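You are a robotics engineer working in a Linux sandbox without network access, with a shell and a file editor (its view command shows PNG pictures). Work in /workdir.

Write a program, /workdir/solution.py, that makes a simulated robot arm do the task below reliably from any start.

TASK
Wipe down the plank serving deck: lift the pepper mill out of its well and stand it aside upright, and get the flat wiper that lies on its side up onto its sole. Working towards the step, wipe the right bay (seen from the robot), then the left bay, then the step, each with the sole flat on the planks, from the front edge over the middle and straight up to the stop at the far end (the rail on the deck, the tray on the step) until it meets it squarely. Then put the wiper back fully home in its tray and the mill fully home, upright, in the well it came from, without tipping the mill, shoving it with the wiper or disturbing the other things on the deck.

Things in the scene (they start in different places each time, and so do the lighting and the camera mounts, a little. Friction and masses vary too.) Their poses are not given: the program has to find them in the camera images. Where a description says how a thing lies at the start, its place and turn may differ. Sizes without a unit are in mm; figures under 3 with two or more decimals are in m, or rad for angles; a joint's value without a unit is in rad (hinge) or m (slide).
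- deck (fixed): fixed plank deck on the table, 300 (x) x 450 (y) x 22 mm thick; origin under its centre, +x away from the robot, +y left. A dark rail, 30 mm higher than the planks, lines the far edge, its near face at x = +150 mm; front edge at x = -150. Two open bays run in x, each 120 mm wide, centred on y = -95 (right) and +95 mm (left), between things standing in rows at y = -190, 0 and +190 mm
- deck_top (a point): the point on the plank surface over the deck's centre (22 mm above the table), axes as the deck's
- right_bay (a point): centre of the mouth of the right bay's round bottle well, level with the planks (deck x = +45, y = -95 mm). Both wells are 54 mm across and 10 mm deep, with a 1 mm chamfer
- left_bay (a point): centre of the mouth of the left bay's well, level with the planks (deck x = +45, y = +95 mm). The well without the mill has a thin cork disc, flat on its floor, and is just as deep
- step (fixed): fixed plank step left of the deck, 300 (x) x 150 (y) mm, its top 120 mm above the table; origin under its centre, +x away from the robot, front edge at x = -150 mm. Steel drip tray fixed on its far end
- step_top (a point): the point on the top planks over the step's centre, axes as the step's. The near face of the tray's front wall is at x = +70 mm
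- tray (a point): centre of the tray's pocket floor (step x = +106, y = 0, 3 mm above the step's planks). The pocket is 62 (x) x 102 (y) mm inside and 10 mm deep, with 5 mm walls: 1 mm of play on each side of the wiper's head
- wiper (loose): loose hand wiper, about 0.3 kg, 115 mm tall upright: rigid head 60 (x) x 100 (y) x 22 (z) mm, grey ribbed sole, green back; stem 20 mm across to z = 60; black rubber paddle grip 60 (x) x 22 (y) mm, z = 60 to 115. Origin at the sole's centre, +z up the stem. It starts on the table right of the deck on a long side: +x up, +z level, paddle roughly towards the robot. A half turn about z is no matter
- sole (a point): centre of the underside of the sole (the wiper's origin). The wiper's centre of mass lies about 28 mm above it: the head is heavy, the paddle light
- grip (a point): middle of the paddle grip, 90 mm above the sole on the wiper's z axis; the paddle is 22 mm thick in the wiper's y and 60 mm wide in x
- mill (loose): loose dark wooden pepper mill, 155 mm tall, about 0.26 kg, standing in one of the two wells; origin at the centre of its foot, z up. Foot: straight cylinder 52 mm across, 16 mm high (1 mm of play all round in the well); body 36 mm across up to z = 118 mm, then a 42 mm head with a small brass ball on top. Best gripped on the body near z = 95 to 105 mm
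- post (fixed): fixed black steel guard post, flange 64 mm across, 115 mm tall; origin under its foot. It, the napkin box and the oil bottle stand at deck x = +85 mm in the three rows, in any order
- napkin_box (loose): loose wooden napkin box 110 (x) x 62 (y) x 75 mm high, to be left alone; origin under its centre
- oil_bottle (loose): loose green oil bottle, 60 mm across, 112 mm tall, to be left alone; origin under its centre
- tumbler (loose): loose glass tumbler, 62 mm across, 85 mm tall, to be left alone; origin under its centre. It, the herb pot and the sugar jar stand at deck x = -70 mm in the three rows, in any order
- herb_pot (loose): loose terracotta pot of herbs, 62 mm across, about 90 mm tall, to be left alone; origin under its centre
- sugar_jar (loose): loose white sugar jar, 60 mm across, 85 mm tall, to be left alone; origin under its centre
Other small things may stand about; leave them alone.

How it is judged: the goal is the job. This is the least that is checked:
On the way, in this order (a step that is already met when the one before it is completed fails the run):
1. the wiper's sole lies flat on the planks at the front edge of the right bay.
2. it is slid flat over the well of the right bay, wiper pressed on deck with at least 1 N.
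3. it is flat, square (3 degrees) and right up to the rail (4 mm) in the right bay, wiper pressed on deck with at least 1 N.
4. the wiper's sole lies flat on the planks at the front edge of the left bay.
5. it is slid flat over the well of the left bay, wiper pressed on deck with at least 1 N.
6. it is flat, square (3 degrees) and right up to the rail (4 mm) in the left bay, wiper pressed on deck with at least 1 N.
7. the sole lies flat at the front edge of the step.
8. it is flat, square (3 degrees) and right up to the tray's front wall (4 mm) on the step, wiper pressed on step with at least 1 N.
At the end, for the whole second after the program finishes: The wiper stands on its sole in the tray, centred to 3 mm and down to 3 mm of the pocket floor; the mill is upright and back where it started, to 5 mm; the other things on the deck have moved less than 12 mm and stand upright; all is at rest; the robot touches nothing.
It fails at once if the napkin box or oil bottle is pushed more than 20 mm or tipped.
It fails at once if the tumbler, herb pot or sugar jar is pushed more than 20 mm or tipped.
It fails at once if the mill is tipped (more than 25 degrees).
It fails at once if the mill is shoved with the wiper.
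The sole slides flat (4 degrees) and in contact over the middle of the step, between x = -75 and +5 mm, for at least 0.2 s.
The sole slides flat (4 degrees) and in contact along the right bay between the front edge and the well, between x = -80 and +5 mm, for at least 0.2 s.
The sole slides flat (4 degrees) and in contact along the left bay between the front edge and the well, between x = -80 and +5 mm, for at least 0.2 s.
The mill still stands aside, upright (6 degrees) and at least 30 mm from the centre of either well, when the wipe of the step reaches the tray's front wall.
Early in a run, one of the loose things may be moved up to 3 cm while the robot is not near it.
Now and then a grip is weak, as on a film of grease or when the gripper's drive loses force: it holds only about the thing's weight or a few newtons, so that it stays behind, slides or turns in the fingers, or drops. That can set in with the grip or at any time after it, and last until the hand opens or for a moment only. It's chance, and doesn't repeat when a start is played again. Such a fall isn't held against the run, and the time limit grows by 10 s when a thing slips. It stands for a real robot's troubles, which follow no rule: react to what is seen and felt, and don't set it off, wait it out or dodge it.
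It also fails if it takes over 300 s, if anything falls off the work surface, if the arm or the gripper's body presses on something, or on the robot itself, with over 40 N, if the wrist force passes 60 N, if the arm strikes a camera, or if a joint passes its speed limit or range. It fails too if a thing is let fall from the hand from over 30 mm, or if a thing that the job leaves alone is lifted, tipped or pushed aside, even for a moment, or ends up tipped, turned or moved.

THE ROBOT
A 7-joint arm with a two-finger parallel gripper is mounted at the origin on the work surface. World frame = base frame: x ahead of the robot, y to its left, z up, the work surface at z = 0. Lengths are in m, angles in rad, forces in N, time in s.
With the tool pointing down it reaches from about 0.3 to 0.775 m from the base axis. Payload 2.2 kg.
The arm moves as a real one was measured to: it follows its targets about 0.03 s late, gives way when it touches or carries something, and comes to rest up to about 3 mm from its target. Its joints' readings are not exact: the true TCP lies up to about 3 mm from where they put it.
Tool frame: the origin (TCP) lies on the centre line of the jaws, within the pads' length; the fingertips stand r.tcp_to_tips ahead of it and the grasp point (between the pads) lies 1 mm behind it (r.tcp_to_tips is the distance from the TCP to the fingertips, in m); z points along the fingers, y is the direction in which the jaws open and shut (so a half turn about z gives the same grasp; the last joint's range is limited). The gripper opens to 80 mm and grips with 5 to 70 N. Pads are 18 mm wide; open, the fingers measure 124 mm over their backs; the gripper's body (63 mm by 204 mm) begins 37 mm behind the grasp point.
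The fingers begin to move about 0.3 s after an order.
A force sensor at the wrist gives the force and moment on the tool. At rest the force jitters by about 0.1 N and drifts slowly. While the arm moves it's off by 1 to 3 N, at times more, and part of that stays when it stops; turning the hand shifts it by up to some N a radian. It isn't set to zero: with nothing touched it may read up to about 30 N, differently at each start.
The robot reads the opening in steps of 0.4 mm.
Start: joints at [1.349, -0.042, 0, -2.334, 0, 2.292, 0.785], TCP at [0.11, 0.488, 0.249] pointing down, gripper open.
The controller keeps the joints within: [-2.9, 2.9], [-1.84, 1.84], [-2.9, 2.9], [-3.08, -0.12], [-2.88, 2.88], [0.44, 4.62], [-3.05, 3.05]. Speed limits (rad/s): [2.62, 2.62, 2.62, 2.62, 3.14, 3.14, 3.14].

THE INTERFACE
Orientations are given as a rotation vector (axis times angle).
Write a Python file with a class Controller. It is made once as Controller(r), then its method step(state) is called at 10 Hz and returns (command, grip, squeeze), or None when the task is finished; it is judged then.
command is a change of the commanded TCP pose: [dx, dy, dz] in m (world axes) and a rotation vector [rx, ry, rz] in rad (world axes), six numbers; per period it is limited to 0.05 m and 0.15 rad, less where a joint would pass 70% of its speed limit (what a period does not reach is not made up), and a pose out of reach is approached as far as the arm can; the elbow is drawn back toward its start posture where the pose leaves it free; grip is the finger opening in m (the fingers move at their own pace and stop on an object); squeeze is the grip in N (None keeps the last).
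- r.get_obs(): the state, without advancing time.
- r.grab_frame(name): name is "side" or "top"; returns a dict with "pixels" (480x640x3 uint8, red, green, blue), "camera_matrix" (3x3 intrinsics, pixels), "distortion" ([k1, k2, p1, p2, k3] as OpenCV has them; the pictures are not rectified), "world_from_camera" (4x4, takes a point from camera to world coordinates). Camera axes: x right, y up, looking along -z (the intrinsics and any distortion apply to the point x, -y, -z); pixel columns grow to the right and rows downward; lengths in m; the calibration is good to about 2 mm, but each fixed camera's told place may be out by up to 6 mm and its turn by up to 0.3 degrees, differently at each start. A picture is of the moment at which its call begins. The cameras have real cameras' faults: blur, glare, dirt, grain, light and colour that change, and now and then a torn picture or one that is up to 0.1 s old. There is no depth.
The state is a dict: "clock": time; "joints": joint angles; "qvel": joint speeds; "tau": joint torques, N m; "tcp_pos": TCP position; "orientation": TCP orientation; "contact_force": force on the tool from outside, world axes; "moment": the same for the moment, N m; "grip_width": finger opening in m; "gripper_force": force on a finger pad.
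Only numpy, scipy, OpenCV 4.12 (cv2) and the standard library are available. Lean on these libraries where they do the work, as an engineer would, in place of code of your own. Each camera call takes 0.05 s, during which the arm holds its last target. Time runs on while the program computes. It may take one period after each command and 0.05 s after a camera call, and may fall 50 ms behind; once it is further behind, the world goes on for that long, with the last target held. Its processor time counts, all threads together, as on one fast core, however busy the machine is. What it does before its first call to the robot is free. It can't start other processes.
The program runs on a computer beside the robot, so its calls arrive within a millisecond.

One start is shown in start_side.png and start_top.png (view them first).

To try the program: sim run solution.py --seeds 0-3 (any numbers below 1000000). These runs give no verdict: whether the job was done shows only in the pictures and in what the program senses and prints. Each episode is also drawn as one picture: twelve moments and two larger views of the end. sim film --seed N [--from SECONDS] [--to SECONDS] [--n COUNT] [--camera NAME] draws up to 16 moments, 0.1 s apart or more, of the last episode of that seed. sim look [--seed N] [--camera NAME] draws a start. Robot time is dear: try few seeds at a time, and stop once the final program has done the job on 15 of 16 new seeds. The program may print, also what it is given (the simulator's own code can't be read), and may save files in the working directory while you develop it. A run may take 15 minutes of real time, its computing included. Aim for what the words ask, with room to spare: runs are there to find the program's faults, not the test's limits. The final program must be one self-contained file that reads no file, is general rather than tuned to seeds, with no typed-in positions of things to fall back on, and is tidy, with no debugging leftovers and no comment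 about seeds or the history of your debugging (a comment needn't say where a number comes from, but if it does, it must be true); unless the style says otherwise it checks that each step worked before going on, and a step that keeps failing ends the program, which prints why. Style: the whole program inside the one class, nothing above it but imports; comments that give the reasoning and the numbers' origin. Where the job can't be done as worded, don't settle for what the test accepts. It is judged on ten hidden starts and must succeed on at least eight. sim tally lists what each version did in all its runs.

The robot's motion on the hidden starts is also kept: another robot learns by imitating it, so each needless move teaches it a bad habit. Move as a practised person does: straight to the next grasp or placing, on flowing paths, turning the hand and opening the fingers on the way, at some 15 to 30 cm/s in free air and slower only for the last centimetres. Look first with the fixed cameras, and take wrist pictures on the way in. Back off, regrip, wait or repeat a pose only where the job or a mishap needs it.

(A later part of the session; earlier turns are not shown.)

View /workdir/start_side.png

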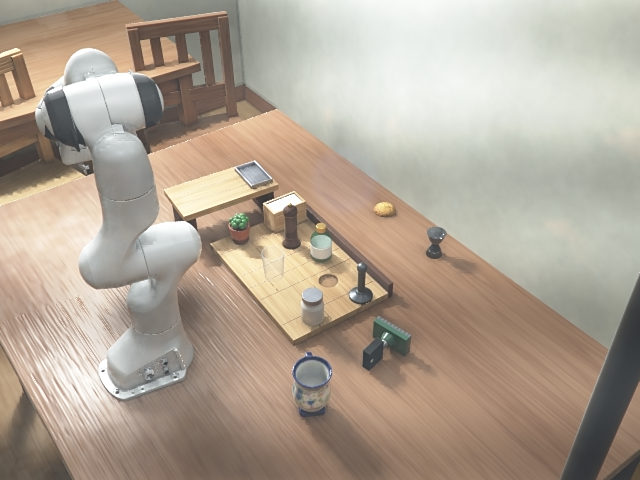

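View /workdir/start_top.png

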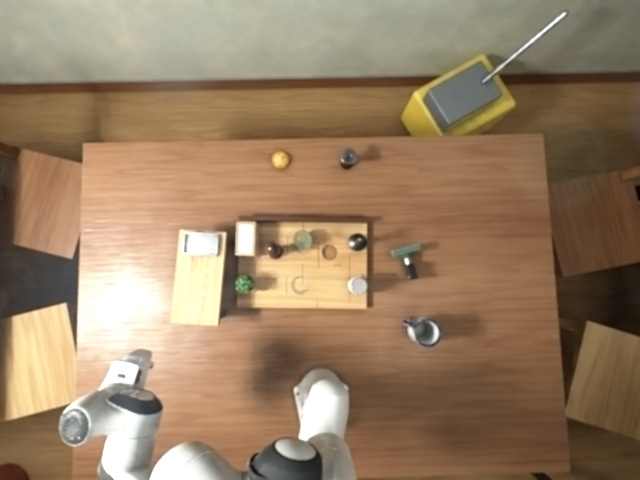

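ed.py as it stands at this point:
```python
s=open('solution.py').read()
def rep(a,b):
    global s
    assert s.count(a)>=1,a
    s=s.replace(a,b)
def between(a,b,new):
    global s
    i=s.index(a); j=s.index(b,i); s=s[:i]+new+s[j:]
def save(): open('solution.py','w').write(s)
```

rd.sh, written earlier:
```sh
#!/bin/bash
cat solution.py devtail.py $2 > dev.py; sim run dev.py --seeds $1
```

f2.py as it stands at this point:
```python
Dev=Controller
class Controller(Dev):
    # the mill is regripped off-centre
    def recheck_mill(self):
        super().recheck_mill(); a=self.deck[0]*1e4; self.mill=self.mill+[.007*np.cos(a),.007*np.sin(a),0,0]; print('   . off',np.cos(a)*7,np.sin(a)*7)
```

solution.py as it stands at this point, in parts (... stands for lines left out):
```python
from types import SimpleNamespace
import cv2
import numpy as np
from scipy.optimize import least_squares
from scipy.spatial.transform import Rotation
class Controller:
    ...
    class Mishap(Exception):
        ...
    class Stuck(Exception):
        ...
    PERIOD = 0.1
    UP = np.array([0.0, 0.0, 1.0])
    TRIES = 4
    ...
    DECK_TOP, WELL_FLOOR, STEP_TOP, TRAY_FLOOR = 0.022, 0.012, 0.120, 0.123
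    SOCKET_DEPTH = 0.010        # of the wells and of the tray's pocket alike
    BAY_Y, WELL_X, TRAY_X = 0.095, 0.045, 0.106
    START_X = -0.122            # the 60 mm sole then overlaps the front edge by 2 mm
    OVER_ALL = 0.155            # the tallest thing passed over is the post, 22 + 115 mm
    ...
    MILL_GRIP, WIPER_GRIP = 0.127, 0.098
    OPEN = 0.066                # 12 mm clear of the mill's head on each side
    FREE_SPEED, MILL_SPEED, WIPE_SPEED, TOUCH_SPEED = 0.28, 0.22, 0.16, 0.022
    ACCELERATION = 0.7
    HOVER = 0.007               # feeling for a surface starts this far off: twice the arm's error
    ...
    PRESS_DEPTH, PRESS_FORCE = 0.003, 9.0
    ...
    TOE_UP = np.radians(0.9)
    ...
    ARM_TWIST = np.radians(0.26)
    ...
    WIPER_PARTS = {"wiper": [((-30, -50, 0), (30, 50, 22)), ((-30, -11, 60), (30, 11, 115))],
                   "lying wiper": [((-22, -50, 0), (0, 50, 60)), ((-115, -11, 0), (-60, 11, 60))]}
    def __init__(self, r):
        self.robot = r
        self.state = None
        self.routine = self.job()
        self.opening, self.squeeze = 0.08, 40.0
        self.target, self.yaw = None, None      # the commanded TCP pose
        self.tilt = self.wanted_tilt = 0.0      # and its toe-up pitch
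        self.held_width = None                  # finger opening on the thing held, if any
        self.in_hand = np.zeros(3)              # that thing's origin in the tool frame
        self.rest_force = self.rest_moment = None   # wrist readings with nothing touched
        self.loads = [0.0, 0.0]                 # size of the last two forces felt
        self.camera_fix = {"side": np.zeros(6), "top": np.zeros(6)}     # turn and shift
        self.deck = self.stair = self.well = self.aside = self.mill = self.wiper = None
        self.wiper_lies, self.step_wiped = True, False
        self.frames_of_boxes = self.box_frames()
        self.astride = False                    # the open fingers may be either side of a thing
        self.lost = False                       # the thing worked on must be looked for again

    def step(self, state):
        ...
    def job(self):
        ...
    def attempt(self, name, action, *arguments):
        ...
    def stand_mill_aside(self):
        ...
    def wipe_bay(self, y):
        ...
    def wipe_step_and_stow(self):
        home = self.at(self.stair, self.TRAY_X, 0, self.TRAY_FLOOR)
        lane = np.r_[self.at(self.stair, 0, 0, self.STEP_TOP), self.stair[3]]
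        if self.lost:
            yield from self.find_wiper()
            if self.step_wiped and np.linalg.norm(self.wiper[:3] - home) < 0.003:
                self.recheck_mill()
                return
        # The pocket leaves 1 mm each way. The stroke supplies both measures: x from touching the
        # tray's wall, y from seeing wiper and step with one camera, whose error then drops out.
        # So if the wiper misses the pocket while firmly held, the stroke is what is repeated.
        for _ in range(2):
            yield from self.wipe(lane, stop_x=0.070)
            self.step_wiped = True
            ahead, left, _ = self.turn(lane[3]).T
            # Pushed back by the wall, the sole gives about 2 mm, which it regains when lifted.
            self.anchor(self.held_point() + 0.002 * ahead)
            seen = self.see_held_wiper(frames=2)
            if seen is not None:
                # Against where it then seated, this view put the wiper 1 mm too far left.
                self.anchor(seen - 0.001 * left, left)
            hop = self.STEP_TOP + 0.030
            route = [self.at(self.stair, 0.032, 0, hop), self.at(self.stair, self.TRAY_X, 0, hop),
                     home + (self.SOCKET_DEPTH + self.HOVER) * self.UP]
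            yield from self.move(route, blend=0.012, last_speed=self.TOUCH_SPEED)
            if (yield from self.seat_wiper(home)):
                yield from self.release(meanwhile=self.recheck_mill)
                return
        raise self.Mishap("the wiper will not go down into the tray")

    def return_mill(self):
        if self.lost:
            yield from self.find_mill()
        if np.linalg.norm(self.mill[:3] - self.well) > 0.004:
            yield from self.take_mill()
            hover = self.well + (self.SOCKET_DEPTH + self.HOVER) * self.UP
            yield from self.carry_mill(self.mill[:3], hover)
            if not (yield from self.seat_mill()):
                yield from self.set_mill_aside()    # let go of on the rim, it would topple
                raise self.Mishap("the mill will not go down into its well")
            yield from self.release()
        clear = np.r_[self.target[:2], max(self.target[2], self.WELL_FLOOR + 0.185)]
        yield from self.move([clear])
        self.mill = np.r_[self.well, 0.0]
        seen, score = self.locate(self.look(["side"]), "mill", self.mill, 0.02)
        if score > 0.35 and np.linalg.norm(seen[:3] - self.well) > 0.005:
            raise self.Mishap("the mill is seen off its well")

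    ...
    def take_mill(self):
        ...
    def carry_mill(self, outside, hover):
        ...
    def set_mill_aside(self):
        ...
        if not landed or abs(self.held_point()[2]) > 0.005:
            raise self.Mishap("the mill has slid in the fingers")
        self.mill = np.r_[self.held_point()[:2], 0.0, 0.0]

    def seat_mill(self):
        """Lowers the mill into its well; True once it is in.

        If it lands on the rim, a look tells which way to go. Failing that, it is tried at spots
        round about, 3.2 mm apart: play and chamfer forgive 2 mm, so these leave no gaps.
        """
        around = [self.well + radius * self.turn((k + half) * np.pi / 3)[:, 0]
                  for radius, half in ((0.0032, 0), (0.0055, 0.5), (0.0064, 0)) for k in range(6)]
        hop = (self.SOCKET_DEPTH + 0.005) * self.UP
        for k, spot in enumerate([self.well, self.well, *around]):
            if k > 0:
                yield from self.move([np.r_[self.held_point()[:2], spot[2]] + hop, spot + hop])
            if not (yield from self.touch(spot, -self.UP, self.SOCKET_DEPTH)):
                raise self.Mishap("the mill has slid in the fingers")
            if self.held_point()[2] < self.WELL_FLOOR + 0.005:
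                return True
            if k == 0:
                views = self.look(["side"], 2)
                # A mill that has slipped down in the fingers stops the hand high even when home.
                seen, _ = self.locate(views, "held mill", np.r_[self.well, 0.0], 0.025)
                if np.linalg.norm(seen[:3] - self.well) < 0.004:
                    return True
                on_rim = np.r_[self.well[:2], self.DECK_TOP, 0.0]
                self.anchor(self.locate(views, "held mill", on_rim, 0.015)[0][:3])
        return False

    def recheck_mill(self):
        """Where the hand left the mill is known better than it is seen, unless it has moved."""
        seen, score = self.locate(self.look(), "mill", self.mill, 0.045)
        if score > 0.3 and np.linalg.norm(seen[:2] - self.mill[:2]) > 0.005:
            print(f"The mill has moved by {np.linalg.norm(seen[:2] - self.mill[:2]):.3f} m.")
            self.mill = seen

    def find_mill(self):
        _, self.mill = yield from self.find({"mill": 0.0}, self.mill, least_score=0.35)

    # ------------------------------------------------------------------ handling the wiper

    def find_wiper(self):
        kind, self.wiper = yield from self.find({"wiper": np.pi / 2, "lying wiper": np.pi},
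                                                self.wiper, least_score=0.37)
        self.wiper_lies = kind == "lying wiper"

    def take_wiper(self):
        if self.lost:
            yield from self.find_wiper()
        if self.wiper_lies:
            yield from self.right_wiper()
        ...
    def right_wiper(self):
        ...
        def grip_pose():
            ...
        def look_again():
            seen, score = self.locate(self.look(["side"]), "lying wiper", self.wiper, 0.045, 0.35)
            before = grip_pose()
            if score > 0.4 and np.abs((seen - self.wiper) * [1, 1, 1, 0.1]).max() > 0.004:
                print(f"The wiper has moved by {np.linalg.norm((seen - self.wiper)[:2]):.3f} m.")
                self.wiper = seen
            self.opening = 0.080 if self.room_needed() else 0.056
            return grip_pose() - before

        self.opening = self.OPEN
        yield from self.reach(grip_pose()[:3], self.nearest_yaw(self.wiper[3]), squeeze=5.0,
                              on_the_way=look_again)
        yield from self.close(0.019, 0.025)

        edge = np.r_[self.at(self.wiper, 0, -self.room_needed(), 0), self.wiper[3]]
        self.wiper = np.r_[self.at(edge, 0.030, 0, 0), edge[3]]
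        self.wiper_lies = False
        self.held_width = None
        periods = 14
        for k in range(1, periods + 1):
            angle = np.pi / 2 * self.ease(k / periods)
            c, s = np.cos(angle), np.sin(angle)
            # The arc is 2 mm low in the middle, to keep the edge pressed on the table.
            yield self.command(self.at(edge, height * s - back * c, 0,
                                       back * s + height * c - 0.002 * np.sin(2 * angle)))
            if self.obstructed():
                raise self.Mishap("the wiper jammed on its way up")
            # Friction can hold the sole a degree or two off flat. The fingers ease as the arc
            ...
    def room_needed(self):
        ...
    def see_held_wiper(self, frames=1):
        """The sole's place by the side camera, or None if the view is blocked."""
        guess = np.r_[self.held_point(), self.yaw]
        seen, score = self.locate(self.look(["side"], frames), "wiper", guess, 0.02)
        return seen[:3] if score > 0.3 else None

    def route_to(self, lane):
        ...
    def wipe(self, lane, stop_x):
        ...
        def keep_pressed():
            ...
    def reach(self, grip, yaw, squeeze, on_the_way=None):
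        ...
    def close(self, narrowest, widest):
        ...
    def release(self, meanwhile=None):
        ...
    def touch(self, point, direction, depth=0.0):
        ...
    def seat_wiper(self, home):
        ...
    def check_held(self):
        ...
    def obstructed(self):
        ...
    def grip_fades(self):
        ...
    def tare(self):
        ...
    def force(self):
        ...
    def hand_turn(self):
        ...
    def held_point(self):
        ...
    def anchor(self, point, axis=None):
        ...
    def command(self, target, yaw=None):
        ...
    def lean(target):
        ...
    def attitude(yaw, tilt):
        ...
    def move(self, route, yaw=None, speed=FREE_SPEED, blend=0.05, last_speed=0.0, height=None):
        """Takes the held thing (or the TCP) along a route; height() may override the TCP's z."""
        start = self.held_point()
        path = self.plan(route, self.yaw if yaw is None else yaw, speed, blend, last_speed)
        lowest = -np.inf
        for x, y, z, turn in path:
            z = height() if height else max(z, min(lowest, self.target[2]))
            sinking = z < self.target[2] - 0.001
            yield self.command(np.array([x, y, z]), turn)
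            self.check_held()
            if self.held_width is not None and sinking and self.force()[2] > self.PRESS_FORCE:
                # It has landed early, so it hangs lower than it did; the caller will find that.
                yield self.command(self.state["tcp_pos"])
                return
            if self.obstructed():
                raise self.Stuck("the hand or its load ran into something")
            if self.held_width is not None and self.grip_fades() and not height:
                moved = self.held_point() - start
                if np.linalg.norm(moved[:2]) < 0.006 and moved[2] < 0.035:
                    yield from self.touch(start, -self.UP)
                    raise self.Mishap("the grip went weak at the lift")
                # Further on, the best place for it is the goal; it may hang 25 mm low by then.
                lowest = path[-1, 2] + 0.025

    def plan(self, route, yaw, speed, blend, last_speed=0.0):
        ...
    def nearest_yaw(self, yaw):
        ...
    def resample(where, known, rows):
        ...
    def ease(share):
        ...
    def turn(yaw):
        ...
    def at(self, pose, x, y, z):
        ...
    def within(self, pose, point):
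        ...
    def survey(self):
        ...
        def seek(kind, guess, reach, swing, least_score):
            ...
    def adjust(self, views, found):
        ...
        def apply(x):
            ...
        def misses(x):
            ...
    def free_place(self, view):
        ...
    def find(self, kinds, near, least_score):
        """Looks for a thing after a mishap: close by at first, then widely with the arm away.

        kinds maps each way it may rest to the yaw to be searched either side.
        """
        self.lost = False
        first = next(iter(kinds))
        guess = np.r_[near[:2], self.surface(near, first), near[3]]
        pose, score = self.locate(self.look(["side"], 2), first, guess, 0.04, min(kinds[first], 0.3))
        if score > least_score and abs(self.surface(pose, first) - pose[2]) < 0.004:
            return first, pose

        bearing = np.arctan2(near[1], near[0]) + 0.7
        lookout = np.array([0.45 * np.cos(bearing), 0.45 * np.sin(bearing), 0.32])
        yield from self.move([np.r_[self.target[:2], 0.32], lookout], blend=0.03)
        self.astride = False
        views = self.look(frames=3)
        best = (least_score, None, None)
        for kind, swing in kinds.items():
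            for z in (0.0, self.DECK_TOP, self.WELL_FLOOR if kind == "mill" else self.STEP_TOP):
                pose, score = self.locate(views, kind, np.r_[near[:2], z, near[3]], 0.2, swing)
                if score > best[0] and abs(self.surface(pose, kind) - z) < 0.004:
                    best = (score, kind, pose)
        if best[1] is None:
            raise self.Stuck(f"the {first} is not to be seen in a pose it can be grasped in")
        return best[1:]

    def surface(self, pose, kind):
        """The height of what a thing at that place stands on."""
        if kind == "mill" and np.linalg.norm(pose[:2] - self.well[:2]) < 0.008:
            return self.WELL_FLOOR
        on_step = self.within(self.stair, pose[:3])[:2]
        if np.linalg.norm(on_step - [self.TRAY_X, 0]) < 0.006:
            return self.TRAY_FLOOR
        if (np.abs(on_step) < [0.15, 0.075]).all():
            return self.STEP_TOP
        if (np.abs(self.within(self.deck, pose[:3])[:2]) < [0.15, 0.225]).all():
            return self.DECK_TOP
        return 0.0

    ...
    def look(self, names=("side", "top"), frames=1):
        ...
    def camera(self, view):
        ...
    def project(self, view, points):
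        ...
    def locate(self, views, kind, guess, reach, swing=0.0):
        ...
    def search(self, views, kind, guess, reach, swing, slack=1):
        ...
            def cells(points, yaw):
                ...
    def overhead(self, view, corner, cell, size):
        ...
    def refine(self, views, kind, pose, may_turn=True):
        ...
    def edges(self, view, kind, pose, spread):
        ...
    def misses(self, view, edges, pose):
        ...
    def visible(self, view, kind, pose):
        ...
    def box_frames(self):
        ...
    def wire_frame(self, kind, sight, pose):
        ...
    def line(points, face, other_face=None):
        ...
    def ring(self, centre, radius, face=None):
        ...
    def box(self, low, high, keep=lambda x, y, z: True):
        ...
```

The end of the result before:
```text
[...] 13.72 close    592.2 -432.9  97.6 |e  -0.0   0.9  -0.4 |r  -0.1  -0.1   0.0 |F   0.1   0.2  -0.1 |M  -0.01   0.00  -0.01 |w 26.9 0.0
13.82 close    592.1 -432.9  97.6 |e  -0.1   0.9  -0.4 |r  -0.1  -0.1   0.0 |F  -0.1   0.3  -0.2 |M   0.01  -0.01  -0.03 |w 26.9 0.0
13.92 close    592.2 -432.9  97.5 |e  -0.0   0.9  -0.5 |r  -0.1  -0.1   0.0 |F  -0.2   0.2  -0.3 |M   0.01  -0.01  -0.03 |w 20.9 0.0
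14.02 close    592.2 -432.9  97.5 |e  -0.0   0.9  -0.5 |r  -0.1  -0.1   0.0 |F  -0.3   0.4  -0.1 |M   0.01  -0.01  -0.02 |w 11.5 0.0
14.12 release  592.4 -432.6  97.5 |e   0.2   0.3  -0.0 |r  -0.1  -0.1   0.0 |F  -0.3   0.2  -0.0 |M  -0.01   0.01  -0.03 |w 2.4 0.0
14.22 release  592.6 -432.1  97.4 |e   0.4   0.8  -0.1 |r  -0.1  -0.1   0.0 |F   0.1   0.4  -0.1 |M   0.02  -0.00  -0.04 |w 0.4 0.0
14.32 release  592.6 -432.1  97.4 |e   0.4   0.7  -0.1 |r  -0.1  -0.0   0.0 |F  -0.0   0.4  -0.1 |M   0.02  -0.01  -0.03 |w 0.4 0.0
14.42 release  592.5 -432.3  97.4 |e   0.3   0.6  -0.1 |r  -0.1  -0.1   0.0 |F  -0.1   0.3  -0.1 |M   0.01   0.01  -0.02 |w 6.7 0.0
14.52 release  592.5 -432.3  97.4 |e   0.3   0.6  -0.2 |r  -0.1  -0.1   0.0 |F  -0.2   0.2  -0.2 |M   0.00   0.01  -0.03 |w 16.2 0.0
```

```bash
cd /workdir && cat > e2.py <<'E'
from ed import *
between('''        If it lands on the rim, a look tells which way to go. Failing''','''    def recheck_mill''','''        If it lands on the rim, it is lifted clear of the well's dark mouth for a look. Failing
        that, it is tried round about at spots 3.2 mm apart, as play and chamfer forgive 2 mm.
        """
        around = [self.well + radius * self.turn((k + half) * np.pi / 3)[:, 0]
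                  for radius, half in ((0.0032, 0), (0.0055, 0.5)) for k in range(6)]
        hop = (self.SOCKET_DEPTH + 0.005) * self.UP
        for k, spot in enumerate([self.well, self.well, *around]):
            if k == 1:
                yield from self.move([self.held_point() + 0.035 * self.UP])
                guess = np.r_[self.held_point(), 0.0]
                self.anchor(self.locate(self.look(["side"], 2), "held mill", guess, 0.015)[0][:3])
            if k > 0:
                clear = np.r_[self.held_point()[:2], max(self.held_point()[2], (spot + hop)[2])]
                yield from self.move([clear, spot + hop], last_speed=self.TOUCH_SPEED * (k == 1))
            if not (yield from self.touch(spot, -self.UP, self.SOCKET_DEPTH)):
                raise self.Mishap("the mill has slid in the fingers")
            # On the rim it stops 9 mm high. At any other height it is in, if lower in the fingers.
            if abs(self.held_point()[2] - self.WELL_FLOOR - 0.009) > 0.003:
                return True
        return False

''')
rep('''            if self.obstructed():
                raise self.Mishap("the wiper jammed on its way up")
''','''            if self.obstructed() or self.state["grip_width"] < 0.018:
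                raise self.Mishap("the wiper jammed or slipped on its way up")
''')
between('''        self.lost = False
        first = next(iter(kinds))''','''    def surface(''','''        def best_match(views, reach, most_swing):
            best = (least_score, None)
            about = [near + reach * np.array([i - 1, j - 1, 0, 0]) for i, j in np.ndindex(3, 3)]
            for kind, swing in kinds.items():
                for z in {self.surface(pose, kind) for pose in about}:
                    pose, score = self.locate(views, kind, np.r_[near[:2], z, near[3]], reach,
                                              min(swing, most_swing))
                    if score > best[0] and abs(self.surface(pose, kind) - z) < 0.004:
                        best = (score, (kind, pose))
            return best[1]

        self.lost = False
        match = best_match(self.look(["side"], 2), 0.045, 0.3)
        if match is None:
            bearing = np.arctan2(near[1], near[0]) + 0.7
            lookout = np.array([0.45 * np.cos(bearing), 0.45 * np.sin(bearing), 0.32])
            yield from self.move([np.r_[self.target[:2], 0.32], lookout], blend=0.03)
            self.astride = False
            match = best_match(self.look(frames=3), 0.18, np.pi)
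        if match is None:
            raise self.Stuck(f"the {next(iter(kinds))} is not seen in a pose it can be grasped in")
        return match

''')
save()
E
python3 e2.py; ./rd.sh 11-14 f2.py | grep -v "Wiped\|done$\|drawn\|stroke\|wiper 1 s"
```

```text
seed 11: ran (45.07 s, 0.97 s of it while the program computed)
  peaks (forces smoothed over 0.04 s; joint_speed as a share of its limit): {'wrist_N': 10.94, 'joint_speed': 0.45}
  printed:
       . deck [ 0.514  0.089  0.    -0.087] step [ 0.471  0.423  0.    -0.128] wiper [ 0.081 -0.371  0.   ] -0.01 well [0.045 0.095 0.012] aside [0.21 0.09 0.  ]
       . seat True 0.9 s [0.7 0.3 0.4] [ 0.1 -1.3  5.7]
       . 32.4 mill 2 score 0.49 d [-0.   1.1  0.   0. ] hand [0. 0. 0.]
       . off 1.5727252065994548 6.821036242721974
       . 38.8 held mill 1 score 0.55 d [ 0.4 -2.7  0.   0. ] hand [  0.8   0.  127.1]
       . seat mill 4.7 s [ 1.5  3.  -0.4] [-0.4 -0.7  5. ]
       . 43.7 mill 1 score 0.60 d [-0.5 -1.6  0.   0. ] hand [0. 0. 0.]
    Finished.
    logs/1799223663754456699.pkl q4min -2.83 q4max -1.25
seed 12: ran (44.48 s, 0.98 s of it while the program computed)
  peaks (forces smoothed over 0.04 s; joint_speed as a share of its limit): {'wrist_N': 12.8, 'joint_speed': 0.36}
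  printed:
       . deck [ 0.461  0.127  0.    -0.057] step [ 0.416  0.448  0.    -0.098] wiper [ 0.041 -0.341  0.   ] 0.17 well [0.045 0.095 0.012] aside [0.21  0.095 0.   ]
       . seat True 0.9 s [0.7 0.4 0.3] [-0.  -1.4  6.3]
       . 31.9 mill 2 score 0.47 d [-1.9 -0.1  0.   0. ] hand [0. 0. 0.]
       . off -1.8169110371559745 -6.760091292509355
       . 38.2 held mill 1 score 0.56 d [3.  8.1 0.  0. ] hand [  0.6   1.3 127.2]
       . seat mill 4.7 s [ 1.4  3.1 -0.3] [-0.8 -0.3  5.8]
       . 43.1 mill 1 score 0.50 d [-2. -1.  0.  0.] hand [0. 0. 0.]
    Finished.
    logs/1799223663754921350.pkl q4min -2.96 q4max -1.53
seed 13: ran (44.57 s, 0.97 s of it while the program computed)
  peaks (forces smoothed over 0.04 s; joint_speed as a share of its limit): {'wrist_N': 12.12, 'joint_speed': 0.37}
  printed:
       . deck [ 0.482  0.082  0.    -0.043] step [ 0.421  0.415  0.    -0.1  ] wiper [ 0.084 -0.367  0.   ] 0.33 well [ 0.045 -0.095  0.012] aside [ 0.21 -0.1   0.  ]
       . seat True 0.9 s [0.8 0.2 0.4] [-0.2 -1.9  6.9]
       . 32.3 mill 2 score 0.53 d [-1.1 -0.6  0.   0. ] hand [0. 0. 0.]
       . off -6.116959732953162 -3.403351822164377
       . 39.3 held mill 1 score 0.34 d [6.5 4.1 0.  0. ] hand [  0.8   1.3 127. ]
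       . seat mill 3.7 s [ 2.9  0.7 -0.2] [-1.5  0.7  6.9]
       . 43.2 mill 1 score 0.47 d [-0.3 -2.5  0.   0. ] hand [0. 0. 0.]
    Finished.
    logs/1799223663157142679.pkl q4min -2.93 q4max -1.64
seed 14: ran (45.46 s, 0.96 s of it while the program computed)
  peaks (forces smoothed over 0.04 s; joint_speed as a share of its limit): {'wrist_N': 13.18, 'joint_speed': 0.48}
  printed:
       . deck [ 0.445 -0.08   0.     0.079] step [0.37  0.238 0.    0.099] wiper [ 0.086 -0.373  0.   ] 0.24 well [0.045 0.095 0.012] aside [0.21  0.095 0.   ]
       . seat True 0.9 s [0.7 0.1 0.6] [ 0.2 -0.6  6.4]
       . 32.7 mill 2 score 0.50 d [-1.   0.7  0.   0. ] hand [0. 0. 0.]
       . off -5.791370612745567 3.9319240106882827
       . 39.0 held mill 1 score 0.53 d [ 5.3 -0.1  0.   0. ] hand [  0.6   0.3 127.2]
       . seat mill 4.9 s [ 2.3  2.6 -0.3] [-0.9 -0.2  6.1]
       . 44.1 mill 1 score 0.56 d [-1.2 -2.6  0.   0. ] hand [0. 0. 0.]
    Finished.
    logs/1799223664602082042.pkl q4min -3.02 q4max -1.38
4 run
```

```bash
cd /workdir && cat > e3.py <<'E'
from ed import *
rep('''                yield from self.move([self.held_point() + 0.035 * self.UP])
''','''                yield from self.move([self.held_point() + 0.035 * self.UP])
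                yield self.command(self.target)     # the picture may be a period old
''')
save()
E
python3 e3.py
cat > finj.py <<'E'
Dev=Controller
class Controller(Dev):
    # stand-in for grease: the fingers are really ajar for a while, but read as holding
    t0=None; name=''
    def attempt(self,name,*a):
        self.name=name; self.tname=self.state['clock']; yield from super().attempt(name,*a)
    def step(self,s):
        if self.t0 is None and self.state is not None and self.held_width is not None and (WHEN):
            self.t0=s['clock']; self.w0=self.held_width; print('   . inject at %.1f'%self.t0)
        self.on=self.t0 is not None and s['clock']<self.t0+DUR and self.opening==0
        if self.t0 is not None and s['clock']<self.t0+DUR+.3 and self.opening==0: s=dict(s,grip_width=self.w0,gripper_force=self.squeeze)
        return super().step(s)
    def tamper(self,out): return (out[0],self.w0+.002,out[2]) if self.on else out
E
mk(){ (cat solution.py devtail.py; sed "s/WHEN/$2/; s/DUR/$3/g" finj.py) > dev_$1.py; }
mk A "self.name=='right bay' and self.tag()=='touch' and self.within(self.deck,self.held_point())[0]>.11" 1.3
mk B "self.name=='right bay' and self.squeeze==70" 0.6
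mk C "self.name=='left bay' and self.held_point()[2]<.025 and self.within(self.deck,self.held_point())[1]>.08 and self.within(self.deck,self.held_point())[0]>-.1" 0.6
mk E "self.name=='mill home'" 0.6
i=16; for k in A B C E; do sim run dev_$k.py --seeds $i > out_$k.txt 2>&1 & i=$((i+1)); done; wait; for k in A B C E; do echo == $k; grep -v "drawn\|stroke" out_$k.txt; done
```

```text
== A
seed 16: ran (50.48 s, 1.18 s of it while the program computed)
  peaks (forces smoothed over 0.04 s; joint_speed as a share of its limit): {'wrist_N': 11.88, 'joint_speed': 0.49}
  printed:
       . deck [ 0.506 -0.057  0.    -0.026] step [0.464 0.259 0.    0.008] wiper [ 0.093 -0.343  0.   ] 0.19 well [ 0.045 -0.095  0.012] aside [ 0.21  -0.045  0.   ]
    8.5 s, mill aside: done
       . 9.8 lying wiper 1 score 0.75 d [ 0.1  0.1  0.  -0. ] hand [0. 0. 0.]
       . 13.9 wiper 1 score 0.60 d [1.5 2.7 0.  0. ] hand [-4.1  1.  97.8]
       . 17.1 wiper 1 score 0.48 d [-1. -2.  0.  0.] hand [-2.2 -1.5 97.3]
       . inject at 19.2
       . 20.9 wiper 1 score 0.50 d [-16.    1.5   0.    0.9] hand [0. 0. 0.]
       . 20.9 wiper 1 score 0.52 d [ 0.4 19.   0.   0.8] hand [0. 0. 0.]
       . 20.9 lying wiper 1 score 0.31 d [-20.2   3.2   0.  -14.6] hand [0. 0. 0.]
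       . 20.9 lying wiper 1 score 0.28 d [ -2.3  23.3   0.  -13.6] hand [0. 0. 0.]
       . 23.4 wiper 1 score 0.46 d [0.3 0.7 0.  0. ] hand [ 0.5  0.4 98.1]
       . 25.6 wiper 1 score 0.48 d [-0.7 -0.7  0.   0. ] hand [ 0.8 -0.3 97.9]
    Wiped with 9.3 N; met the stop +1.3 mm from where it was seen.
    28.2 s, right bay: done
       . 31.1 wiper 1 score 0.42 d [0.9 0.2 0.  0. ] hand [-1.1  0.4 97.8]
    Wiped with 9.5 N; met the stop +1.0 mm from where it was seen.
    33.8 s, left bay: done
       . 36.7 wiper 1 score 0.51 d [ 0.4 -0.2  0.   0. ] hand [-1.2  0.2 97.6]
    Wiped with 9.4 N; met the stop +1.7 mm from where it was seen.
       . 38.8 wiper 1 score 0.54 d [-0.7 -0.6  0.   0. ] hand [-0.6  0.3 97.6]
       . seat True 0.9 s [ 0.9 -0.   0.5] [-0.4 -0.8  6.8]
       . 41.1 mill 2 score 0.49 d [-1.   0.2  0.   0. ] hand [0. 0. 0.]
    41.5 s, step and tray: done
       . seat mill 0.9 s [ 1.2  0.2 -0.3] [-0.3  0.5  5.3]
       . 49.1 mill 1 score 0.60 d [-1.1 -1.4  0.   0. ] hand [0. 0. 0.]
    49.1 s, mill home: done
    Finished.
    logs/1799223741311464468.pkl q4min -2.86 q4max -1.36
1 run
== B
seed 17: ran (54.88 s, 5.83 s of it while the program computed)
  peaks (forces smoothed over 0.04 s; joint_speed as a share of its limit): {'wrist_N': 12.93, 'joint_speed': 0.47}
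  printed:
       . deck [ 0.473 -0.065  0.    -0.02 ] step [ 0.41   0.257  0.    -0.011] wiper [ 0.072 -0.368  0.   ] 0.11 well [0.045 0.095 0.012] aside [0.21  0.095 0.   ]
    7.9 s, mill aside: done
       . 9.7 lying wiper 1 score 0.70 d [-0.1  0.7  0.   0.7] hand [0. 0. 0.]
       . 13.8 wiper 1 score 0.62 d [1.7 3.6 0.  0. ] hand [-4.1  1.2 97.8]
       . inject at 13.9
    14.9 s, right bay: it has slipped out of the fingers
       . 15.7 wiper 1 score 0.22 d [30.6 32.7  0.  15.8] hand [0. 0. 0.]
       . 15.7 lying wiper 1 score 0.15 d [-24.   41.4   0.   -2.5] hand [0. 0. 0.]
       . 18.5 wiper 2 score 0.71 d [ 64.6 -64.4   0.   11.1] hand [0. 0. 0.]
       . 18.5 wiper 2 score 0.45 d [ 64.2 -57.9   0.   15.1] hand [0. 0. 0.]
       . 18.5 lying wiper 2 score 0.33 d [  31.9  -54.6    0.  -164.9] hand [0. 0. 0.]
       . 18.5 lying wiper 2 score 0.28 d [ 37.8 115.6   0.   88.8] hand [0. 0. 0.]
       . 27.0 wiper 1 score 0.64 d [-1.1  3.6  0.   0. ] hand [ 0.5  1.  98.4]
       . 30.4 wiper 1 score 0.64 d [-1.9 -1.3  0.   0. ] hand [ 0.2 -2.7 98. ]
    Wiped with 9.7 N; met the stop +1.2 mm from where it was seen.
    33.0 s, right bay: done
       . 35.9 wiper 1 score 0.51 d [0.3 0.6 0.  0. ] hand [-2.9 -1.4 97.8]
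    Wiped with 10.3 N; met the stop +0.7 mm from where it was seen.
    38.6 s, left bay: done
       . 41.6 wiper 1 score 0.57 d [-0.3 -0.7  0.   0. ] hand [-3.3 -2.  97.6]
    Wiped with 9.9 N; met the stop +0.7 mm from where it was seen.
       . 43.7 wiper 1 score 0.56 d [-1.4 -0.3  0.   0. ] hand [-2.3 -1.3 97.6]
       . seat True 0.9 s [ 1.  -0.1  0.5] [-0.4 -1.1  7.1]
       . 46.0 mill 2 score 0.47 d [-0.7 -0.4  0.   0. ] hand [0. 0. 0.]
    46.4 s, step and tray: done
       . seat mill 0.9 s [ 1.2 -0.  -0.3] [-0.8 -0.9  5.7]
       . 53.5 mill 1 score 0.52 d [ 0.2 -1.6  0.   0. ] hand [0. 0. 0.]
    53.5 s, mill home: done
    Finished.
    logs/1799223749249749117.pkl q4min -2.95 q4max -1.42
1 run
== C
seed 18: ran (57.88 s, 7.88 s of it while the program computed)
  peaks (forces smoothed over 0.04 s; joint_speed as a share of its limit): {'wrist_N': 11.33, 'joint_speed': 0.39}
  printed:
       . deck [ 0.51   0.054  0.    -0.079] step [ 0.503  0.378  0.    -0.072] wiper [ 0.091 -0.374  0.   ] 0.23 well [0.045 0.095 0.012] aside [0.21 0.06 0.  ]
    7.7 s, mill aside: done
       . 9.5 lying wiper 1 score 0.64 d [0.  0.  0.  0.1] hand [0. 0. 0.]
       . 13.5 wiper 1 score 0.60 d [-0.1  2.3  0.   0. ] hand [-4.2  1.  97.8]
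       . 16.9 wiper 1 score 0.40 d [-0.7 -0.5  0.   0. ] hand [-4.  -1.3 97.3]
    Wiped with 9.2 N; met the stop +1.0 mm from where it was seen.
    19.5 s, right bay: done
       . 22.4 wiper 1 score 0.36 d [ 0.6 -0.1  0.   0. ] hand [-5.7 -0.8 97.3]
       . inject at 23.0
       . 24.1 wiper 1 score 0.28 d [ -8.3  -0.5   0.  -14.3] hand [0. 0. 0.]
       . 24.1 lying wiper 1 score 0.15 d [-10.8  -6.6   0.  -10.4] hand [0. 0. 0.]
       . 27.1 wiper 2 score 0.38 d [-7.7  6.   0.  -3. ] hand [0. 0. 0.]
       . 27.1 wiper 2 score 0.29 d [-28.  -24.3   0.   -1.8] hand [0. 0. 0.]
       . 27.1 wiper 2 score 0.45 d [-8.3  0.4  0.  -0.6] hand [0. 0. 0.]
       . 27.1 lying wiper 2 score 0.29 d [108.9 -40.3   0.  149.5] hand [0. 0. 0.]
       . 27.1 lying wiper 2 score 0.25 d [100.2 -61.2   0.  167.8] hand [0. 0. 0.]
       . 27.1 lying wiper 2 score 0.30 d [123.7 -46.6   0.  178.9] hand [0. 0. 0.]
       . 37.3 wiper 1 score 0.29 d [2.2 3.4 0.  0. ] hand [ 0.9  0.3 98.4]
       . 38.8 wiper 1 score 0.32 d [-0.7  1.2  0.   0. ] hand [ 0.9  0.3 98.4]
    Wiped with 8.6 N; met the stop +1.1 mm from where it was seen.
    41.5 s, left bay: done
       . 44.5 wiper 1 score 0.36 d [ 1.3 -0.8  0.   0. ] hand [-1.  -0.8 98.4]
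    Wiped with 8.4 N; met the stop +1.8 mm from where it was seen.
       . 46.6 wiper 1 score 0.33 d [-0.9 -0.6  0.   0. ] hand [ 0.5 -0.1 98.4]
       . seat True 0.9 s [0.8 0.2 0.5] [-0.2 -1.2  6.2]
       . 48.9 mill 2 score 0.45 d [0.2 1.1 0.  0. ] hand [0. 0. 0.]
    49.3 s, step and tray: done
       . seat mill 0.9 s [ 0.7  0.6 -0.4] [-0.9 -0.   5.5]
       . 56.5 mill 1 score 0.51 d [-1.  -2.1  0.   0. ] hand [0. 0. 0.]
    56.5 s, mill home: done
    Finished.
    logs/1799223753695559371.pkl q4min -2.85 q4max -1.40
1 run
== E
seed 19: ran (55.97 s, 1.02 s of it while the program computed)
  peaks (forces smoothed over 0.04 s; joint_speed as a share of its limit): {'wrist_N': 10.93, 'joint_speed': 0.44}
  printed:
       . deck [ 0.553  0.021  0.    -0.08 ] step [ 0.514  0.35   0.    -0.079] wiper [ 0.067 -0.345  0.   ] 0.1 well [ 0.045 -0.095  0.012] aside [-0.24 -0.15  0.  ]
    9.0 s, mill aside: done
       . 10.0 lying wiper 1 score 0.76 d [ 0.3 -0.   0.  -0.1] hand [0. 0. 0.]
       . 14.0 wiper 1 score 0.67 d [6.7 4.  0.  0. ] hand [-4.1  1.  97.4]
    14.5 s, right bay: the grip went weak at the lift
       . 15.1 wiper 1 score 0.66 d [-0.9  0.6  0.  -0. ] hand [0. 0. 0.]
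       . 15.1 lying wiper 1 score 0.22 d [ -8.  -22.5   0.   -0.1] hand [0. 0. 0.]
       . 16.3 wiper 1 score 0.69 d [-0.   3.5  0.   0. ] hand [ 0.3  0.5 97.9]
       . 19.6 wiper 1 score 0.55 d [-1.4 -1.1  0.   0. ] hand [ 0.4 -3.  97.5]
    Wiped with 8.9 N; met the stop +1.1 mm from where it was seen.
    22.2 s, right bay: done
       . 25.1 wiper 1 score 0.51 d [ 0.6 -0.2  0.   0. ] hand [-2.1 -1.8 97.5]
    Wiped with 8.8 N; met the stop +1.3 mm from where it was seen.
    27.8 s, left bay: done
       . 30.8 wiper 1 score 0.50 d [ 0.7 -0.7  0.   0. ] hand [-2.7 -1.7 97.5]
    Wiped with 8.3 N; met the stop +1.6 mm from where it was seen.
       . 32.9 wiper 1 score 0.59 d [-1.1  0.3  0.   0. ] hand [-1.6 -1.  97.5]
       . seat True 0.9 s [0.8 0.1 0.5] [ 0.  -1.3  6.5]
       . 35.2 mill 2 score 0.66 d [-0.1  0.3  0.   0. ] hand [0. 0. 0.]
    35.6 s, step and tray: done
       . inject at 39.5
    40.5 s, mill home: it has slipped out of the fingers
       . 41.3 mill 1 score 0.18 d [-31.3 -17.4   0.    0. ] hand [0. 0. 0.]
       . 41.3 mill 1 score 0.16 d [-37.5 -24.8   0.    0. ] hand [0. 0. 0.]
       . 43.8 mill 2 score 0.49 d [-88.2 -37.8   0.    0. ] hand [0. 0. 0.]
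       . 43.8 mill 2 score 0.41 d [-87.3 -36.9   0.    0. ] hand [0. 0. 0.]
       . 50.8 held mill 1 score 0.49 d [-0.4  1.4  0.   0. ] hand [6.000e-01 1.000e-01 1.279e+02]
       . seat mill 3.8 s [2.7 0.4 0.1] [-1.5 -0.2  7.3]
       . 54.6 mill 1 score 0.48 d [-0.2 -2.2  0.   0. ] hand [0. 0. 0.]
    54.6 s, mill home: done
    Finished.
    logs/1799223749635932042.pkl q4min -2.98 q4max -1.47
1 run
```

```bash
cd /workdir && cat > moved.py <<'E'
import pickle,sys,glob,numpy as np,cv2
seen={}
for fn in sorted(glob.glob('logs/*.pkl')):
  try: log,fr,info=pickle.load(open(fn,'rb'))
  except Exception as e: continue
  late=[f for f in fr[1:] if 'top' in f[2] and 'side' in f[2]]
  if not late or info['deck'] is None: continue
  seen[tuple((info['deck'][[0,3]]*[100,30]).round())]=(fr[0],late[0])
print(len(seen))
T=[]
for a,b in seen.values():
  g=[cv2.cvtColor(f[2]['side'][0]['pixels'],cv2.COLOR_RGB2GRAY).astype(float) for f in (a,b)]
  g=[np.clip(x/x.mean()*120,0,255) for x in g]
  T.append(cv2.resize(np.dstack([g[0],g[0],g[1]]).astype(np.uint8)[90:400,170:600],None,fx=1,fy=1))
while len(T)%4: T.append(T[0]*0)
cv2.imwrite('pics/o.png',np.vstack([np.hstack(T[i:i+4]) for i in range(0,len(T),4)]))
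E
python3 moved.py
```

View /workdir/pics/o.png

```text
16
```

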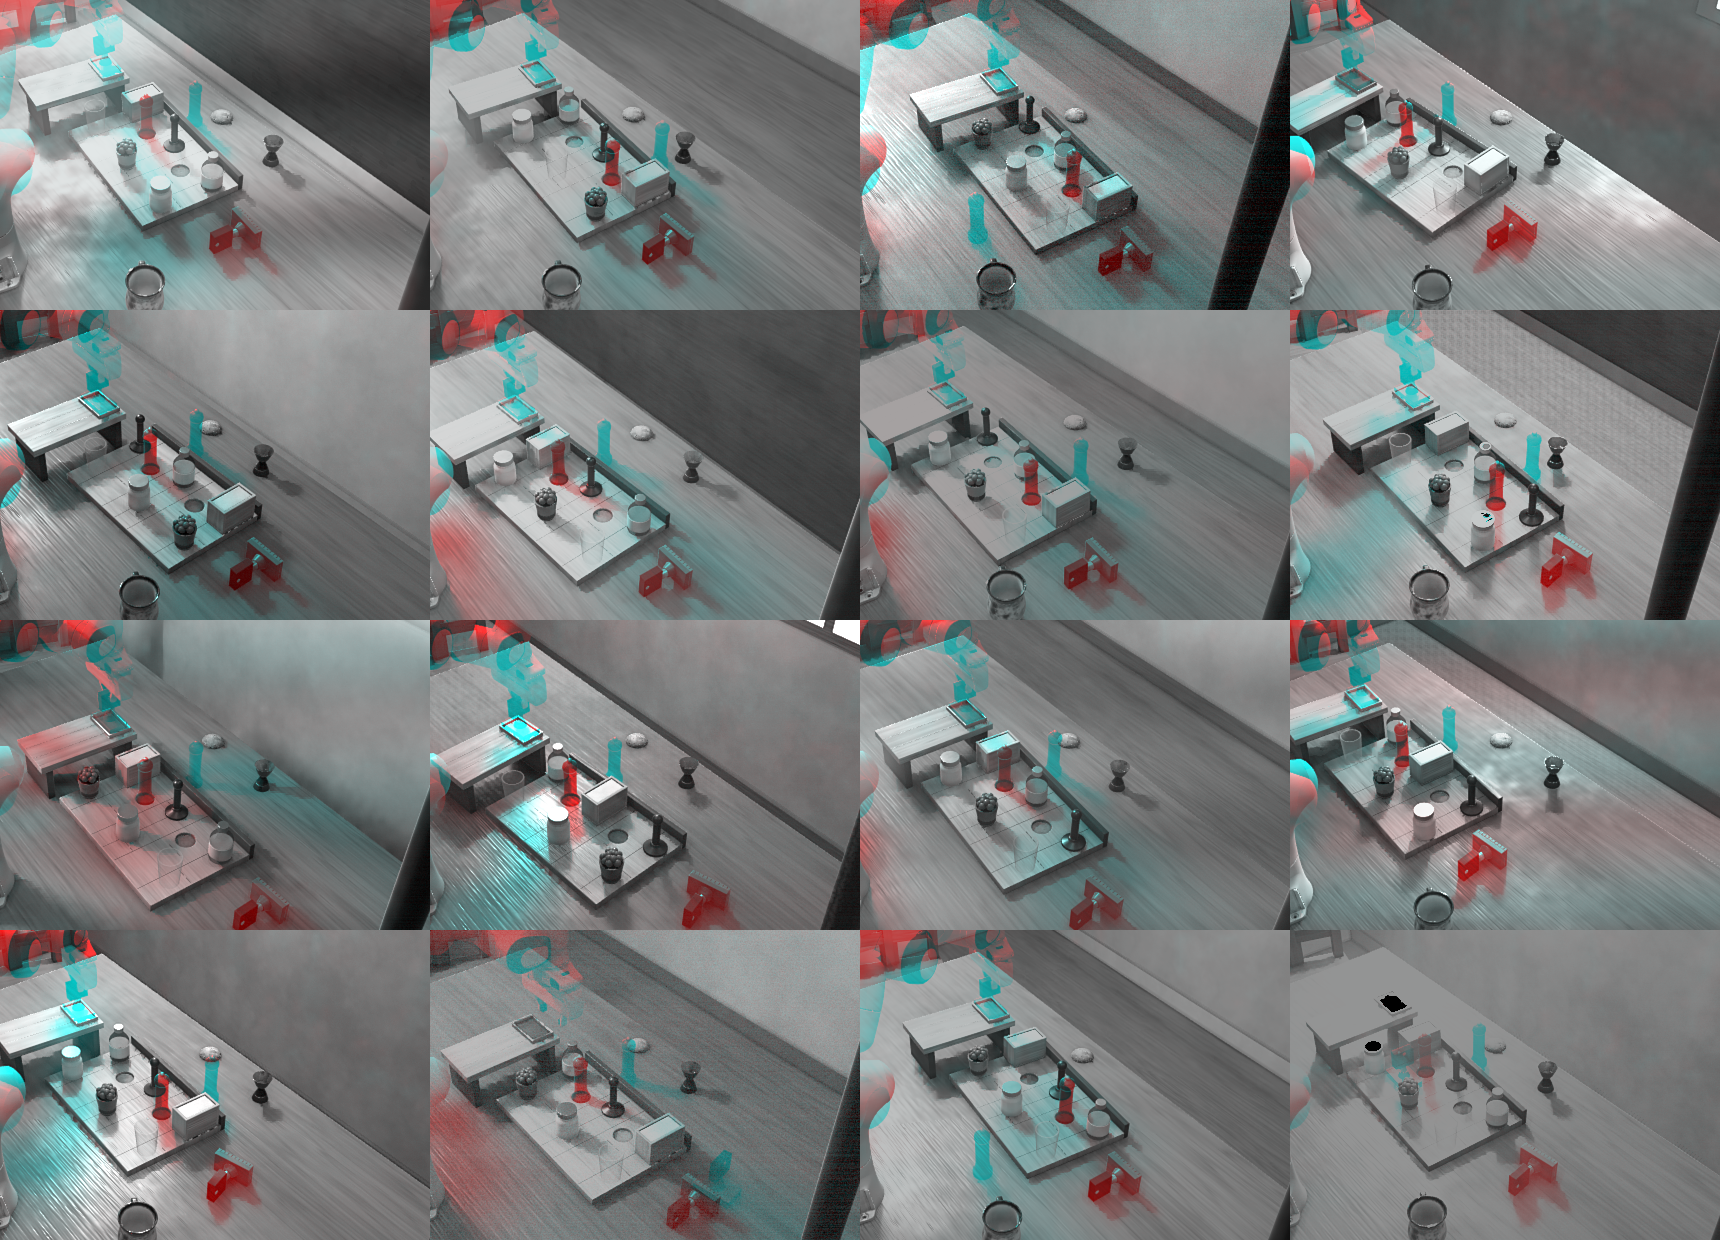

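```bash
cd /workdir && cat > e4.py <<'E'
from ed import *
between('''    def recheck_mill(self):''','''    # ------------------------------------------------------------------ handling the wiper''','''    def recheck_mill(self):
        seen, score = self.locate(self.look(), "mill", self.mill, 0.045)
        if score > 0.3:
            self.note_mill(seen)

    def find_mill(self):
        _, seen = yield from self.find({"mill": 0.0}, self.mill, least_score=0.35)
        self.note_mill(seen)

    def note_mill(self, seen):
        """Where the hand left the mill is known better than it is seen, unless it has moved."""
        shift = np.linalg.norm(seen[:2] - self.mill[:2])
        if shift > 0.005:
            print(f"The mill is {1000 * shift:.0f} mm from where it was left.")
        self.mill = seen if shift > 0.005 else np.r_[self.mill[:2], seen[2:]]

''')
rep('''        if score > 0.35 and np.linalg.norm(seen[:3] - self.well) > 0.005:
            raise self.Mishap("the mill is seen off its well")
''','''        if score < 0.25 or np.linalg.norm(seen[:3] - self.well) > 0.005:
            raise self.Mishap("the mill is not seen standing in its well")
''')
rep('''        """The sole's place by the side camera, or None if the view is blocked."""''',
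'''        """The sole's place by the side camera, or None if the view is blocked.

        Glare weakens the match, so a weak one still counts if it is close to where it should be.
        """''')
rep('''        return seen[:3] if score > 0.3 else None
''','''        return seen[:3] if score > 0.3 or np.linalg.norm(seen - guess) < 0.004 else None
''')
rep("np.linalg.norm(self.wiper[:3] - home) < 0.003:","np.linalg.norm(self.wiper[:3] - home) < 0.006:")
rep('''print(f"The wiper has moved by {np.linalg.norm((seen - self.wiper)[:2]):.3f} m.")''','''print(f"The wiper has moved by {1000 * np.linalg.norm((seen - self.wiper)[:2]):.0f} mm.")''')
save()
E
python3 e4.py
mk(){ (cat solution.py devtail.py; sed "s/WHEN/$2/; s/DUR/$3/g" finj.py) > dev_$1.py; }
mk D "self.step_wiped and self.within(self.stair,self.held_point())[0]>.06" 0.6
mk F "self.name=='mill aside'" 0.3
mk G "self.name=='left bay' and self.within(self.deck,self.held_point())[0]<-.1" 0.4
i=20; for k in D F G; do sim run dev_$k.py --seeds $i > out_$k.txt 2>&1 & i=$((i+1)); done; wait; for k in D F G; do echo == $k; grep -v "drawn\|\. stroke" out_$k.txt; done
```

```text
== D
seed 20: ran (54.28 s, 1.18 s of it while the program computed)
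  peaks (forces smoothed over 0.04 s; joint_speed as a share of its limit): {'wrist_N': 21.52, 'joint_speed': 0.42}
  printed:
       . deck [ 0.439 -0.028  0.     0.011] step [0.375 0.287 0.    0.057] wiper [ 0.087 -0.372  0.   ] 0.01 well [ 0.045 -0.095  0.012] aside [ 0.21  -0.095  0.   ]
    8.2 s, mill aside: done
       . 9.4 lying wiper 1 score 0.78 d [0.  0.3 0.  0.1] hand [0. 0. 0.]
       . 13.5 wiper 1 score 0.66 d [1.3 2.  0.  0. ] hand [-4.3  1.  97.6]
       . 16.8 wiper 1 score 0.60 d [-1.8 -0.9  0.   0. ] hand [-2.9 -0.9 96.9]
    Wiped with 9.9 N; met the stop +4.5 mm from where it was seen.
    19.6 s, right bay: done
       . 22.5 wiper 1 score 0.60 d [1.6 1.4 0.  0. ] hand [-9.2 -0.1 96.8]
    Wiped with 9.2 N; met the stop +2.1 mm from where it was seen.
    25.1 s, left bay: done
       . 28.0 wiper 1 score 0.57 d [ 1.1 -0.8  0.   0. ] hand [-9.7 -1.4 96.5]
    Wiped with 10.2 N; met the stop +2.8 mm from where it was seen.
       . 30.2 wiper 1 score 0.58 d [-0.3 -0.2  0.   0. ] hand [-9.5 -0.6 96.5]
       . inject at 31.2
       . seat False 3.6 s [ 1.4 -0.3  7.5] [-0.6 -0.3  2.6]
    36.9 s, step and tray: the wiper has slid in the fingers
       . 37.5 wiper 1 score 0.21 d [  9.9 -19.9   0.   -3.1] hand [0. 0. 0.]
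       . 37.5 wiper 1 score 0.60 d [-5.4  0.1  0.   0.8] hand [0. 0. 0.]
       . 37.5 lying wiper 1 score 0.14 d [-45.  -38.7   0.   17.6] hand [0. 0. 0.]
       . 37.5 lying wiper 1 score 0.12 d [ 48.2 -30.7   0.   15.1] hand [0. 0. 0.]
       . 38.9 wiper 1 score 0.61 d [-0.  0.  0.  0.] hand [-0.   0.6 98.1]
       . 40.5 wiper 1 score 0.56 d [-0.7  0.5  0.   0. ] hand [-0.1  0.6 98.1]
    Wiped with 9.8 N; met the stop +1.9 mm from where it was seen.
       . 42.6 wiper 1 score 0.61 d [-1.2 -0.1  0.   0. ] hand [-0.6  0.  98.1]
       . seat True 0.9 s [0.7 0.1 0.5] [-0.3 -1.3  6.9]
       . 44.9 mill 2 score 0.49 d [-0.5  0.2  0.   0. ] hand [0. 0. 0.]
    45.3 s, step and tray: done
       . seat mill 0.9 s [ 1.1 -0.3 -0.2] [-0.6  0.   5.6]
       . 52.9 mill 1 score 0.47 d [-0.3 -1.6  0.   0. ] hand [0. 0. 0.]
    52.9 s, mill home: done
    Finished.
    logs/1799223893892999312.pkl q4min -3.03 q4max -1.63
1 run
== F
seed 21: ran (11.09 s, 0.99 s of it while the program computed)
  peaks (forces smoothed over 0.04 s; joint_speed as a share of its limit): {'wrist_N': 3.83, 'joint_speed': 0.29}
  printed:
       . deck [ 0.437  0.033  0.    -0.08 ] step [ 0.414  0.366  0.    -0.12 ] wiper [ 0.051 -0.373  0.   ] 0.02 well [ 0.045 -0.095  0.012] aside [ 0.21  -0.095  0.   ]
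       . inject at 5.3
    6.0 s, mill aside: it has slipped out of the fingers
       . 6.8 mill 1 score 0.19 d [ 4.8 20.5  0.   0. ] hand [0. 0. 0.]
       . 6.8 mill 1 score 0.21 d [-1.7 12.   0.   0. ] hand [0. 0. 0.]
       . 9.5 mill 2 score 0.21 d [-149.7  115.4    0.     0. ] hand [0. 0. 0.]
       . 9.5 mill 2 score 0.26 d [-155.6  111.8    0.     0. ] hand [0. 0. 0.]
    Stopped: the mill is not seen in a pose it can be grasped in.
    logs/1799223866923263944.pkl q4min -2.77 q4max -2.19
1 run
== G
seed 22: ran (27.05 s, 1.2 s of it while the program computed)
  peaks (forces smoothed over 0.04 s; joint_speed as a share of its limit): {'wrist_N': 13.5, 'joint_speed': 0.49}
  printed:
       . deck [ 0.467 -0.103  0.     0.032] step [0.399 0.225 0.    0.064] wiper [ 0.066 -0.376  0.   ] 0.15 well [0.045 0.095 0.012] aside [0.21  0.095 0.   ]
    8.0 s, mill aside: done
       . 9.8 lying wiper 1 score 0.81 d [-0.1 -0.2  0.  -0.5] hand [0. 0. 0.]
       . 13.9 wiper 1 score 0.64 d [1.5 1.  0.  0. ] hand [-4.1  1.1 97.8]
       . 17.2 wiper 1 score 0.60 d [ 0.4 -0.3  0.   0. ] hand [-2.5  0.5 97.3]
    Wiped with 9.6 N; met the stop +1.3 mm from where it was seen.
    19.9 s, right bay: done
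       . inject at 21.2
    22.5 s, left bay: the wiper has slid in the fingers
       . 23.1 wiper 1 score 0.60 d [12.1 19.8  0.   0.2] hand [0. 0. 0.]
       . 23.1 wiper 1 score 0.60 d [0.4 0.6 0.  0.2] hand [0. 0. 0.]
       . 23.1 lying wiper 1 score 0.22 d [ 4.1 19.1  0.   0.4] hand [0. 0. 0.]
       . 23.1 lying wiper 1 score 0.23 d [-7.1  0.   0.  -0.1] hand [0. 0. 0.]
       . 24.6 wiper 1 score 0.56 d [-0.1  0.5  0.   0. ] hand [ 0.6  0.6 98.4]
       . 25.5 wiper 1 score 0.54 d [-1.3 -0.   0.   0. ] hand [ 0.6  0.2 98.4]
    Traceback (most recent call last):
      File "/workdir/dev_G.py", line 1065, in step
        try: out=super().step(s)
                 ~~~~~~~~~~~~^^^
      File "/workdir/dev_G.py", line 83, in step
        return next(self.routine), self.opening, self.squeeze
               ~~~~^^^^^^^^^^^^^^
      File "/workdir/dev_G.py", line 100, in job
        yield from self.attempt("left bay", self.wipe_bay, self.BAY_Y)
      File "/workdir/dev_G.py", line 1078, in attempt
        self.name=name; self.tname=self.state['clock']; yield from super().attempt(name,*a)
                                                        ^^^^^^^^^^^^^^^^^^^^^^^^^^^^^^^^^^^
      File "/workdir/dev_G.py", line 108, in attempt
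        yield from action(*arguments)
      File "/workdir/dev_G.py", line 133, in wipe_bay
        yield from self.wipe(lane, stop_x=0.150)
      File "/workdir/dev_G.py", line 408, in wipe
        yield from self.move([end - self.HOVER * ahead], speed=self.WIPE_SPEED,
      File "/workdir/dev_G.py", line 1061, in move
        L=self.log[n+2:]; F=np.array([l['contact_force'] for l in L])-self.rest_force; M=np.array([l['moment'] for l in L])-self.rest_moment
                            ~~~~~~~~~~~~~~~~~~~~~~~~~~~~~~~~~~~~~~~~~^~~~~~~~~~~~~~~~
    ValueError: operands could not be broadcast together with shapes (0,) (3,) 
    
    logs/1799223875712326930.pkl q4min -2.96 q4max -1.31
1 run
```

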